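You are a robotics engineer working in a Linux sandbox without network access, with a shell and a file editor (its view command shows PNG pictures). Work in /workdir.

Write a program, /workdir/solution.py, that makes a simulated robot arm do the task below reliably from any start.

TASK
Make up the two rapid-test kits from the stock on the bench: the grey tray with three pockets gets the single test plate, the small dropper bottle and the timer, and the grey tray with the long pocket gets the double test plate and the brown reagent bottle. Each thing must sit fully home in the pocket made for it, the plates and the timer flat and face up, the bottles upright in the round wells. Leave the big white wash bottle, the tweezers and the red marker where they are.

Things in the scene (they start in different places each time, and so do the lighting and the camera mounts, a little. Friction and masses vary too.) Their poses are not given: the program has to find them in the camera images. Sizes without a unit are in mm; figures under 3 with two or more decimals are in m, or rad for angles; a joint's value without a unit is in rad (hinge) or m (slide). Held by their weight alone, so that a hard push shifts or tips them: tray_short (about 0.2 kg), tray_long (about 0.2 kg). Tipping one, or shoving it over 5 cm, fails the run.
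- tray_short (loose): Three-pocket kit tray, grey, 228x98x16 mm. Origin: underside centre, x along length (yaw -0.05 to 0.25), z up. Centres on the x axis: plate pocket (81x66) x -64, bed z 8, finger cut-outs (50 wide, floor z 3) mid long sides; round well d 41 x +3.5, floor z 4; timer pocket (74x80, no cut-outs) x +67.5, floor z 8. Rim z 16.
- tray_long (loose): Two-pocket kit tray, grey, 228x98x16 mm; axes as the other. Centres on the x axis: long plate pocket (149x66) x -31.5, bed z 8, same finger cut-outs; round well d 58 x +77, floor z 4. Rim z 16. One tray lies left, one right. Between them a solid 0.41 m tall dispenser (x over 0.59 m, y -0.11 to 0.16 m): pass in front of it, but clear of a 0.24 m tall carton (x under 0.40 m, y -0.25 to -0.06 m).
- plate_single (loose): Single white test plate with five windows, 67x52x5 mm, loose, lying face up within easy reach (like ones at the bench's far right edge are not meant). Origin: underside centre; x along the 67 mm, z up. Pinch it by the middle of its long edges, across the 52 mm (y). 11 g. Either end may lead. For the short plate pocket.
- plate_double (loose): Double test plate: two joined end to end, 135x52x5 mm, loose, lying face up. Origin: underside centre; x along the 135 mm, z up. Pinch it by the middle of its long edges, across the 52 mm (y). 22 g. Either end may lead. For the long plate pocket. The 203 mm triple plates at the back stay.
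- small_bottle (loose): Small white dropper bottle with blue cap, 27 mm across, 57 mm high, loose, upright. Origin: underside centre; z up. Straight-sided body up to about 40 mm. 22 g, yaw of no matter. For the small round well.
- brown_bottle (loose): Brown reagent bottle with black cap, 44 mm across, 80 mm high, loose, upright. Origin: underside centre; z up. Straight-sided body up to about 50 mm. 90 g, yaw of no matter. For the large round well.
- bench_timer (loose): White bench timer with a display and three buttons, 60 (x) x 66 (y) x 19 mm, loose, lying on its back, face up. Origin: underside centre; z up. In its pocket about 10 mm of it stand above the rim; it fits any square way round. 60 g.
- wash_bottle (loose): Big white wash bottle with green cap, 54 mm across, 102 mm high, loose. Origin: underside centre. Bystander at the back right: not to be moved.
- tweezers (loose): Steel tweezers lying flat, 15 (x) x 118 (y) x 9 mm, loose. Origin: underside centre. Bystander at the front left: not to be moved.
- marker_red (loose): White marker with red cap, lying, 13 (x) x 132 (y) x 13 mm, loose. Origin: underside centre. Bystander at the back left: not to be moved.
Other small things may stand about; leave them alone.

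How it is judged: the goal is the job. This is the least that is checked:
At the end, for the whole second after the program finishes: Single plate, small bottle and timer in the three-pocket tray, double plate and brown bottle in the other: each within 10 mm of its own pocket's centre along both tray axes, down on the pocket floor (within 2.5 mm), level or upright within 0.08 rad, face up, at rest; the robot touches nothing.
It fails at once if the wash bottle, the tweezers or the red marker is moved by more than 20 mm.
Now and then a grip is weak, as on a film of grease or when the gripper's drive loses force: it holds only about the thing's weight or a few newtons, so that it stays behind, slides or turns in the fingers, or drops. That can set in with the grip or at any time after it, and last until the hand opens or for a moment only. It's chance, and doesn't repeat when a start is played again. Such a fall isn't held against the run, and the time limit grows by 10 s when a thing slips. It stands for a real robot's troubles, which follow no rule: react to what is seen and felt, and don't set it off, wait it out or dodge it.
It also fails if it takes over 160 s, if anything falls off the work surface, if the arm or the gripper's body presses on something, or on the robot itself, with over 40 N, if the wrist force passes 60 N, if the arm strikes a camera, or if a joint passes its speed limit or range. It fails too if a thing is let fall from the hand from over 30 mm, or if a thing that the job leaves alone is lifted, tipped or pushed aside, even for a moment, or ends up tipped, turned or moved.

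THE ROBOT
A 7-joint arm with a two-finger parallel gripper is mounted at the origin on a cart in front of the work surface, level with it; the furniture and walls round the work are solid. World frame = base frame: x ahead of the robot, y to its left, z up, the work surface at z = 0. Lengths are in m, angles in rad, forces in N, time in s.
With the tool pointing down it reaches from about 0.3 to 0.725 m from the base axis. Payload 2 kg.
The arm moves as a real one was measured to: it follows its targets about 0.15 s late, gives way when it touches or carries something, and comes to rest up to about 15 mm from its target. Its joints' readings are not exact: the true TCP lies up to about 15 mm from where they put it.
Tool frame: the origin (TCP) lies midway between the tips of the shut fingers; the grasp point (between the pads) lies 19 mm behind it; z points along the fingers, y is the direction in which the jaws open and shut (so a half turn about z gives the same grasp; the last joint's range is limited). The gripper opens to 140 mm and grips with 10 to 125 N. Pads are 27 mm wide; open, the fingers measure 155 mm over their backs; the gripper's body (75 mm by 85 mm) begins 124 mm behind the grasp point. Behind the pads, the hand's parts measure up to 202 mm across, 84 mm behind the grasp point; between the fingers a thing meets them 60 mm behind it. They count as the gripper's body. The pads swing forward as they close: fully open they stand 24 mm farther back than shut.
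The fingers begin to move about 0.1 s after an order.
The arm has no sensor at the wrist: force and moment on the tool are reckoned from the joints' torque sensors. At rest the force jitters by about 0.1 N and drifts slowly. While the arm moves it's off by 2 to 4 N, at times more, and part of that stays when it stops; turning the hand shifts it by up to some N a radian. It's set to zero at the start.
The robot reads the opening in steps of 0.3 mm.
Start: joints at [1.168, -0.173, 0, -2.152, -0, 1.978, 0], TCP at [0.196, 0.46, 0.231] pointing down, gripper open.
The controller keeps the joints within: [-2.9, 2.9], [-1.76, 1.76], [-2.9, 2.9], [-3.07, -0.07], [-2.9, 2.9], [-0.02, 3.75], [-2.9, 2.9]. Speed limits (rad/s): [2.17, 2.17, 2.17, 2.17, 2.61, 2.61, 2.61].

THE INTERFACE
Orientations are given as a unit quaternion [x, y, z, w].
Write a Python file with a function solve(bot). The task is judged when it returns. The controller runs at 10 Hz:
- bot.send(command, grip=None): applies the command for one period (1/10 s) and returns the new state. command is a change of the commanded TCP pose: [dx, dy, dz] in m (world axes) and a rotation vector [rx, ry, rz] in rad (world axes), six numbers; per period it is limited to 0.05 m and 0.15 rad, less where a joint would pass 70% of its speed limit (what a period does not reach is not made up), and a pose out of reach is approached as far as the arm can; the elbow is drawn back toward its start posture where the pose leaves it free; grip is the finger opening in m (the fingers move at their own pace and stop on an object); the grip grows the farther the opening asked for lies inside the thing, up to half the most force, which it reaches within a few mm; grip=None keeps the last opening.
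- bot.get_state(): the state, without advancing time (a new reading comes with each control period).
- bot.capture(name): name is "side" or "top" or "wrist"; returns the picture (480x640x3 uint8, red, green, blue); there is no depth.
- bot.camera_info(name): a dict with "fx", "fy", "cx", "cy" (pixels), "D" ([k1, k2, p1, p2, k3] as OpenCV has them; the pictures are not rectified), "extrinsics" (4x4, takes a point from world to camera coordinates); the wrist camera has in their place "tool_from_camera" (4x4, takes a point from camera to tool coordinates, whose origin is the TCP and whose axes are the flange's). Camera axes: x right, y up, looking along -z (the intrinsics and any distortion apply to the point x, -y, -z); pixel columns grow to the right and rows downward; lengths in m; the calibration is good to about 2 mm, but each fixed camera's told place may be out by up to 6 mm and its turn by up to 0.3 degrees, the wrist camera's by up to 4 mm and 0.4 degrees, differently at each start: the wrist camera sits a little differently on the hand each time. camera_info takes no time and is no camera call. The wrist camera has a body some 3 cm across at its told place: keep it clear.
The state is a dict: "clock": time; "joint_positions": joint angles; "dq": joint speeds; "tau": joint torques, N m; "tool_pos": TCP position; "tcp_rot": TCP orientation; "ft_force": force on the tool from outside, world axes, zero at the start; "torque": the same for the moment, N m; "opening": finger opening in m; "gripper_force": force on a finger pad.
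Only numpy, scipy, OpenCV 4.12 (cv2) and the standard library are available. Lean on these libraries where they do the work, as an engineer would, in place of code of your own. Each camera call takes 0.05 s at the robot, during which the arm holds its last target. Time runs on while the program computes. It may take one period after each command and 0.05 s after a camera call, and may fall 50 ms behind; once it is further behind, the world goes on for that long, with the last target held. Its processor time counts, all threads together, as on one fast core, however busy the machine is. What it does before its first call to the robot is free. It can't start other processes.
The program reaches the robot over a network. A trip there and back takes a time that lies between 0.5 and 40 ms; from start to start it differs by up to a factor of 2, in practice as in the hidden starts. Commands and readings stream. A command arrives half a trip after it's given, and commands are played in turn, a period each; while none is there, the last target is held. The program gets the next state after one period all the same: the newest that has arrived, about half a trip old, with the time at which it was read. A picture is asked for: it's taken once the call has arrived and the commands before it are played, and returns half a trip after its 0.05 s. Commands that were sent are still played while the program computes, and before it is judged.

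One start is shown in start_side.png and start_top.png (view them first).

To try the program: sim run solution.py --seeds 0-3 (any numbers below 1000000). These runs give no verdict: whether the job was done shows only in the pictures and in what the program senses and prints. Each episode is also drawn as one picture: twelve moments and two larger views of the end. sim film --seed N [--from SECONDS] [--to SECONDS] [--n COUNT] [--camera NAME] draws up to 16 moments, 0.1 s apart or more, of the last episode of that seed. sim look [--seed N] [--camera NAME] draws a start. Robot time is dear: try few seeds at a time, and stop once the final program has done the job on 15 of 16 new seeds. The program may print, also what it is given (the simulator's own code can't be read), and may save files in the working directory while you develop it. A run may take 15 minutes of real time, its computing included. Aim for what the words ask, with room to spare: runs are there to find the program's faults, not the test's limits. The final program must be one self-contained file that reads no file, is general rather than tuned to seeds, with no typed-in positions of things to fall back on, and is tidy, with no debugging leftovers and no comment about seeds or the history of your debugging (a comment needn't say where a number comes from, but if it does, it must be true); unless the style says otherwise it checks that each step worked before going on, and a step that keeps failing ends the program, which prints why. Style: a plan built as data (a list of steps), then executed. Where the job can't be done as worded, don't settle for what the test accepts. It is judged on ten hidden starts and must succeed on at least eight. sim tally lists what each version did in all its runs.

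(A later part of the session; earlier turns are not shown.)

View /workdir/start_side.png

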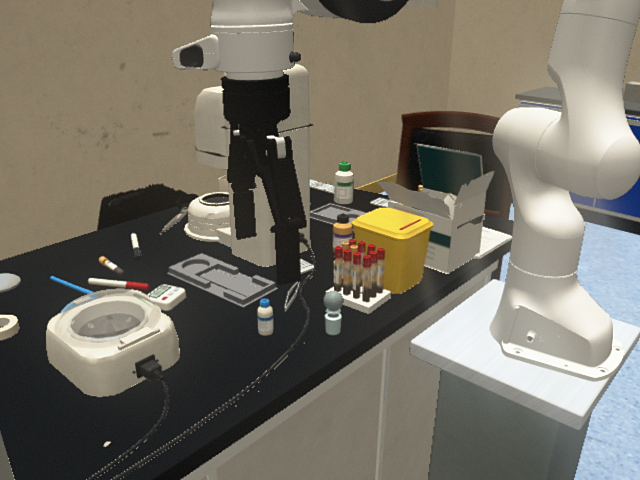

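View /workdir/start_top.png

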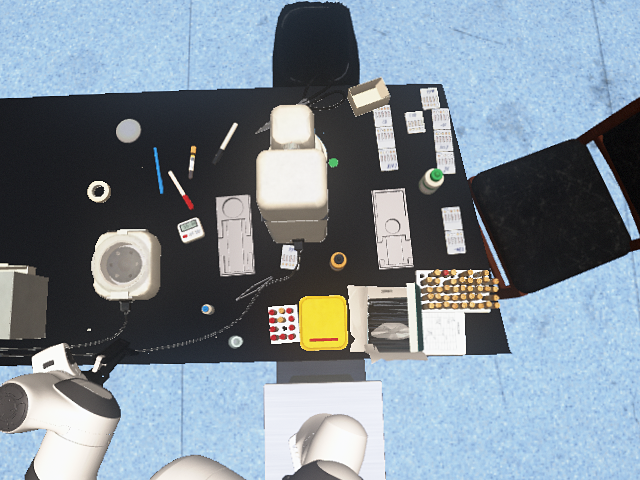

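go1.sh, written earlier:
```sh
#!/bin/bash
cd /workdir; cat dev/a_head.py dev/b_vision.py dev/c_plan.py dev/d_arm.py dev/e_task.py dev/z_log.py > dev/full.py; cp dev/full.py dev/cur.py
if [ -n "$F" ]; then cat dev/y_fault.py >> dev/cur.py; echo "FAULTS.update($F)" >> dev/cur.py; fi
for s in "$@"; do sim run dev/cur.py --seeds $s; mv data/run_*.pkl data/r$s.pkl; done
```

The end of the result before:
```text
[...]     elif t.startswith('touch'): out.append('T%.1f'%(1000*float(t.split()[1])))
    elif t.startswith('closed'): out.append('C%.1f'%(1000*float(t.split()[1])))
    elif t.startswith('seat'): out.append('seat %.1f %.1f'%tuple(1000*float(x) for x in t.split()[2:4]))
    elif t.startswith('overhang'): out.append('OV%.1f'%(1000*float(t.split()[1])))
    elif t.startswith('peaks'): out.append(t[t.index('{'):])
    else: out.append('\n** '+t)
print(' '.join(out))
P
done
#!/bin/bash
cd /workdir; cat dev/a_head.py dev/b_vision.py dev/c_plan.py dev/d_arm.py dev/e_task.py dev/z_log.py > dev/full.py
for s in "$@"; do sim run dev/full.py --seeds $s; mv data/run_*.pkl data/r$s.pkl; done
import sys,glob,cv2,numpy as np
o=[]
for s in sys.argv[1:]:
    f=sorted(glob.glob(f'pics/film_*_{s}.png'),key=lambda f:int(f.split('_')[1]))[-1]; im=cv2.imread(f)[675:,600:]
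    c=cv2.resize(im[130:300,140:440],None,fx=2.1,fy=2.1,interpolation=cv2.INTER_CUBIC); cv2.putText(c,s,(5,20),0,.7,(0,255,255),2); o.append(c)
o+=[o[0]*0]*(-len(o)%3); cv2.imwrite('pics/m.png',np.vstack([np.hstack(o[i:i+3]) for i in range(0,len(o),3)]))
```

```bash
cd /workdir; tail -40 data/g2.txt; sim film --seed 304 --from 30 --to 52 --n 16 --camera top; ls -t pics | head -3
```

```text
    timer: in its pocket, 2 mm off centre
    small bottle: in its pocket, 3 mm off centre
    brown bottle: in its pocket, 2 mm off centre
    double plate: in its pocket, 2 mm off centre
    Both kits are made up.
seed 313: ran (85.79 s, 4.43 s of it while the program computed)
  peaks (forces smoothed over 0.04 s; joint_speed as a share of its limit): {'wrist_N': 20.74, 'joint_speed': 0.66}
  printed:
    single plate: in its pocket, 1 mm off centre
    timer: in its pocket, 0 mm off centre
    brown bottle: in its pocket, 2 mm off centre
    double plate: in its pocket, 2 mm off centre
    small bottle: in its pocket, 1 mm off centre
    Both kits are made up.
seed 314: ran (84.06 s, 4.56 s of it while the program computed)
  peaks (forces smoothed over 0.04 s; joint_speed as a share of its limit): {'wrist_N': 12.89, 'joint_speed': 0.48}
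  printed:
    brown bottle: in its pocket, 4 mm off centre
    double plate: in its pocket, 2 mm off centre
    timer: in its pocket, 1 mm off centre
    single plate: in its pocket, 1 mm off centre
    small bottle: in its pocket, 2 mm off centre
    Both kits are made up.
seed 315: ran (111.08 s, 5.17 s of it while the program computed)
  peaks (forces smoothed over 0.04 s; joint_speed as a share of its limit): {'wrist_N': 23.14, 'joint_speed': 0.71}
  printed:
    single plate: in its pocket, 1 mm off centre
    carry timer: it slipped from the grip
    timer: in its pocket, 1 mm off centre
    brown bottle: in its pocket, 2 mm off centre
    insert double plate: it stands on the pocket's rim
    double plate: in its pocket, 4 mm off centre
    small bottle: in its pocket, 2 mm off centre
    Both kits are made up.
seed 311 drawn, picture: /workdir/pics/film_70_311.png
seed 312 drawn, picture: /workdir/pics/film_70_312.png
seed 313 drawn, picture: /workdir/pics/film_70_313.png
seed 314 drawn, picture: /workdir/pics/film_70_314.png
seed 315 drawn, picture: /workdir/pics/film_70_315.png
5 run
picture: /workdir/pics/part_3_304.png
part_3_304.png
m.png
film_70_315.png
```

View /workdir/pics/part_3_304.png

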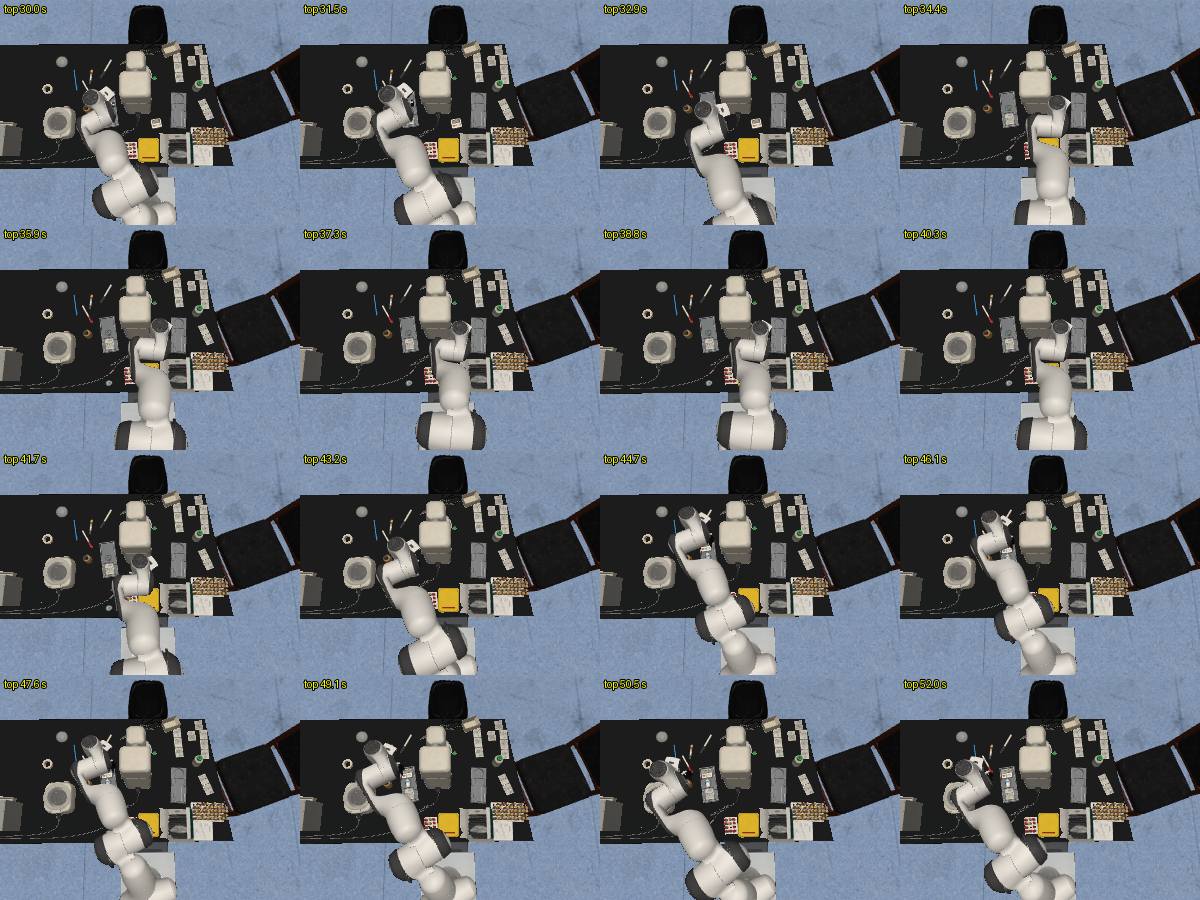

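```bash
cd /workdir; sim film --seed 304 --from 42.4 --to 45.4 --n 16 --camera wrist; sim film --seed 312 --from 20 --to 30 --n 16 --camera side;  sim film --seed 315 --from 55 --to 95 --n 16 --camera top
```

```text
picture: /workdir/pics/part_4_304.png
picture: /workdir/pics/part_5_312.png
picture: /workdir/pics/part_6_315.png
```

View /workdir/pics/part_4_304.png

View /workdir/pics/part_5_312.png

View /workdir/pics/part_6_315.png

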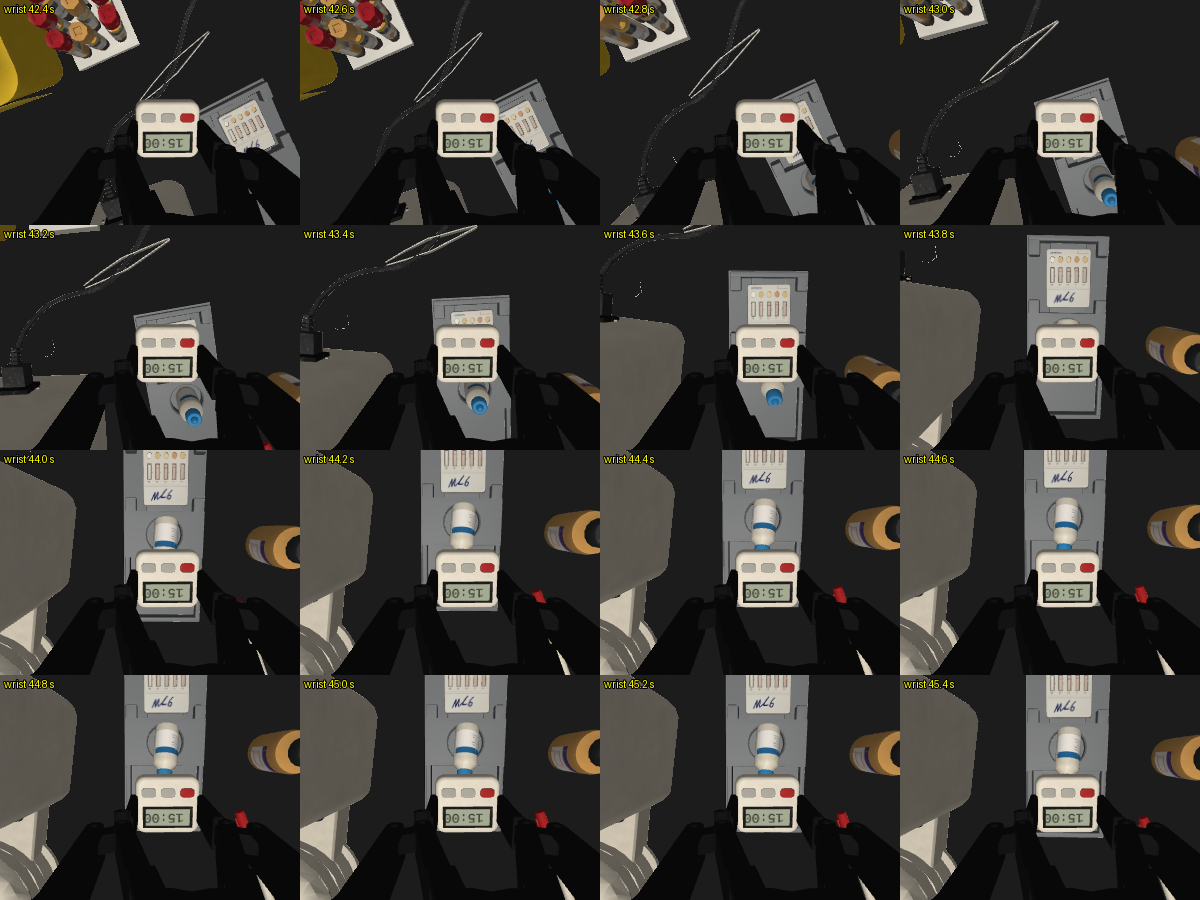

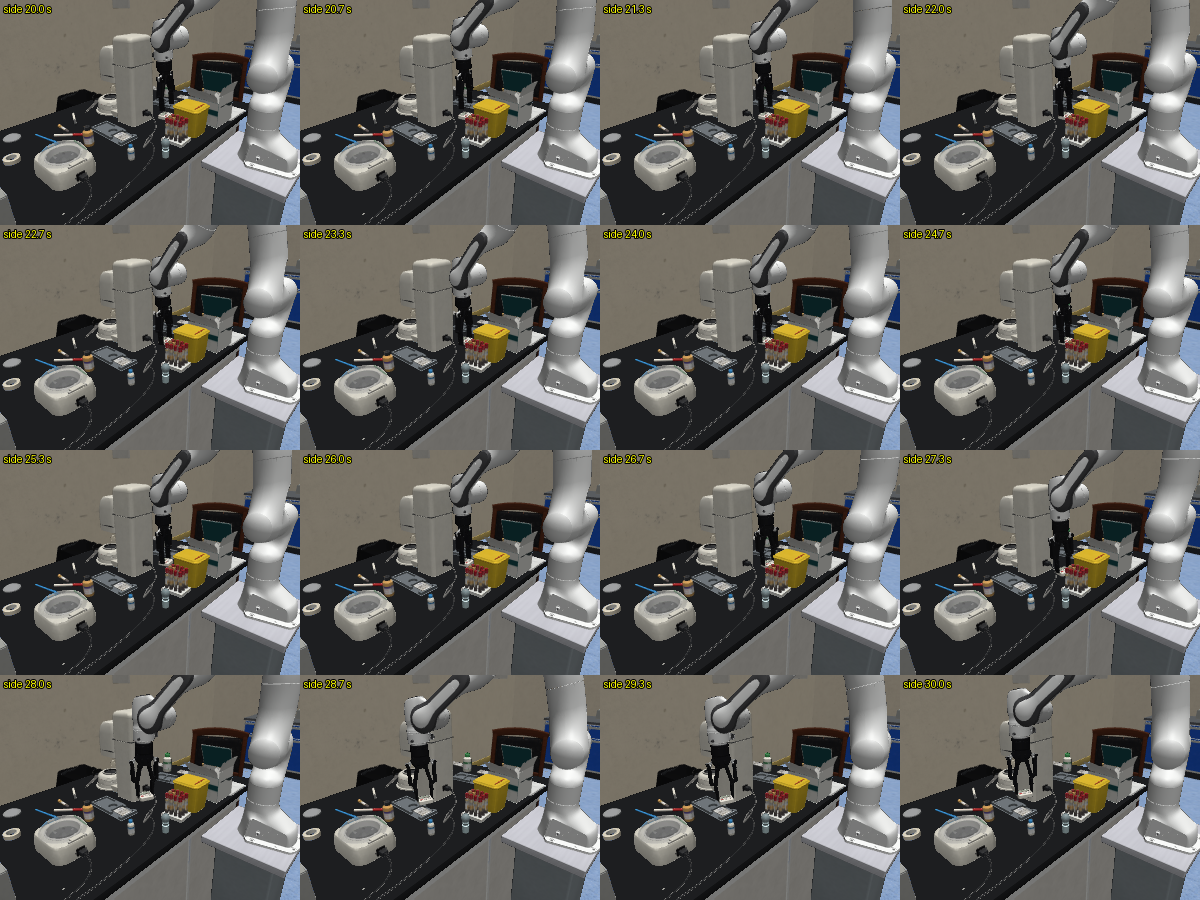

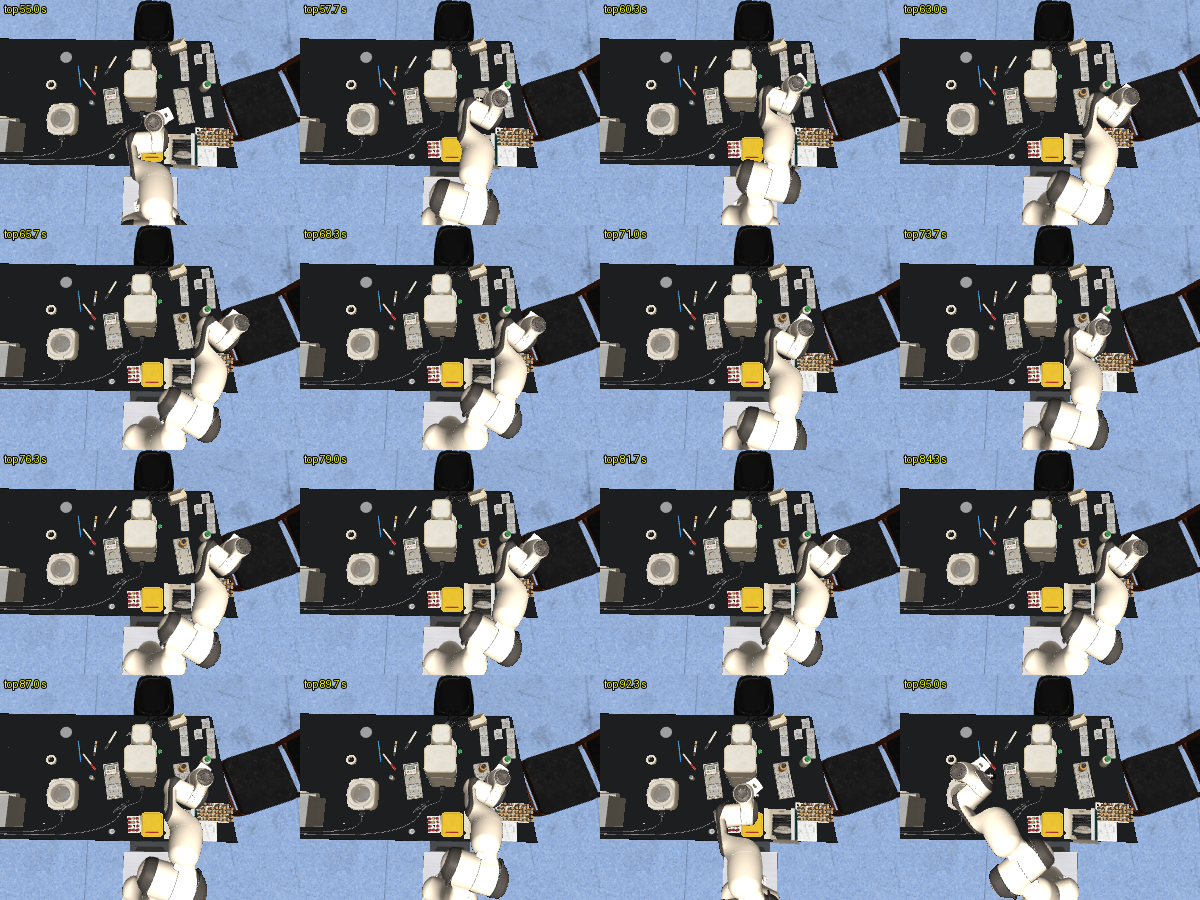

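```bash
cd /workdir; cat dev/t4.py dev/z_log.py dev/go1.sh dev/ed.py; ls data | head -100; sim film --seed 315 --from 68 --to 91 --n 16 --camera wrist
```

View /workdir/pics/part_7_315.png

```text
import sys,pickle,time; sys.path.insert(0,'dev')
from full import *
np.set_printoptions(precision=0,suppress=True,linewidth=200)
class B:
    def __init__(s,k): s.d=pickle.load(open(f'data/s{k}.pkl','rb'))
    def get_state(s): return s.d['s']
    def camera_info(s,n): return s.d[n][0]
    def capture(s,n): return s.d[n][1]
for k in map(int,sys.argv[1:]):
    K=Kitter(B(k)); print('seed',k)
    for st in make_plan(K)[::6][:5]:
        sh=st.shape; g=K.grip=choose_grip(sh,K.things[sh],K.pocket(sh),K.blocks(sh),K.camera)
        G=grip_pose(sh,g[1]); K.in_hand=np.linalg.inv(G); K.load=Load(sh,K.in_hand,0,0,0,0); A=pose(K.things[sh][:3,3],g[0])@G
        sp=np.vstack([hand_spheres(sh.width,K.camera),load_spheres(sh,K.in_hand)])
        t=time.time(); S=raised(A,0.02); r=route(S,K.lookout(sh),sp,K.blocks(sh),2); t=time.time()-t
        P=[moved(S,c) for c in r]
        def gap(Ts,sp,b):
            b=b._replace(weight=1); c=crowding(Ts,sp,[b]).max(); return 25*(1-c**.5)
        hs=hand_spheres(approach_opening(sh),K.camera)
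        print(' %-13s'%sh.name,K.things[sh][:2,3]*1000,'->',K.pocket(sh)[:2,3]*1000,np.round(g,2).tolist(),'%.2fs'%t,'ends',np.array([gap([A,K.seat_pose(sh)],hs,b) for b in EQUIPMENT]),'way',np.array([gap(P,sp,b) for b in K.blocks(sh)]),'zmax %.0f'%(1000*max((p@K.in_hand)[2,3] for p in P)))
        if sh is DOUBLE and k==1: print(np.array([np.r_[p[:3,3],yaw_of(p)] for p in P]).T*1000)
        K.things[sh]=K.pocket(sh)

import pickle, time, traceback
_L=[]; _S=[]
def LOG(tag,*a):
    np.set_printoptions(precision=1,suppress=True,linewidth=200)
    _L.append((tag,_S[-1][1]['clock'] if _S else 0,[dict(x.__dict__) if isinstance(x,View) else x.name if isinstance(x,Shape) else x for x in a]))
    if len(a)==6 and isinstance(a[4],View): print('   ',tag,a[0],'q%.2f'%a[1],a[2][:3,3]*1000,'d',difference(a[3],a[2])*1000)
    elif tag=='step': print('%5.1f'%a[2],a[0],a[1],np.round(a[3],2).tolist() if a[0]=='grasp' else '')
    else: print('   ',tag,*[x*1000 if isinstance(x,np.ndarray) else round(x,4) if isinstance(x,float) else x for x in a if not isinstance(x,View)])
class _B:
    def __init__(s,b): s.b=b
    def __getattr__(s,n): return getattr(s.b,n)
    def send(s,c,g=None):
        r=s.b.send(c,g); _S.append((np.array(c),r,g)); return r
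_solve=solve
def solve(bot):
    try: _solve(_B(bot))
    except Exception: print(traceback.format_exc()[-300:])
    for _,_,a in _L:
        for x in a:
            if isinstance(x,dict): x['image']=cv2.imencode('.jpg',x['image'],[1,98,cv2.IMWRITE_JPEG_SAMPLING_FACTOR,cv2.IMWRITE_JPEG_SAMPLING_FACTOR_444])[1]; x['clear']=cv2.imencode('.png',x['clear'])[1]
    pickle.dump((_L,_S),open('data/run_%d.pkl'%time.time_ns(),'wb'))
#!/bin/bash
cd /workdir; cat dev/a_head.py dev/b_vision.py dev/c_plan.py dev/d_arm.py dev/e_task.py dev/z_log.py > dev/full.py; cp dev/full.py dev/cur.py
if [ -n "$F" ]; then cat dev/y_fault.py >> dev/cur.py; echo "FAULTS.update($F)" >> dev/cur.py; fi
for s in "$@"; do sim run dev/cur.py --seeds $s; mv data/run_*.pkl data/r$s.pkl; done
def sub(f,*pairs):
    s=open(f).read()
    for a,b in pairs:
        assert a in s,(f,a); s=s.replace(a,b)
    open(f,'w').write(s)
def cut(f,a,b,new):
    s=open(f).read(); i=s.index(a); j=s.index(b,i); open(f,'w').write(s[:i]+new+s[j:])
f1.txt
f2.txt
g1.txt
g2.txt
o10.txt
o100.txt
o11.txt
o12.txt
o13.txt
o4.txt
o5.txt
o6.txt
o7.txt
o9.txt
p1.pkl
p2.pkl
r0.pkl
r1.pkl
r10.pkl
r100.pkl
r11.pkl
r12.pkl
r13.pkl
r2.pkl
r3.pkl
r4.pkl
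r5.pkl
r6.pkl
r7.pkl
r9.pkl
s0.pkl
s1.pkl
s10.pkl
s11.pkl
s12.pkl
s13.pkl
s14.pkl
s15.pkl
s2.pkl
s3.pkl
s4.pkl
s5.pkl
s6.pkl
s7.pkl
s8.pkl
s9.pkl
picture: /workdir/pics/part_7_315.png
```

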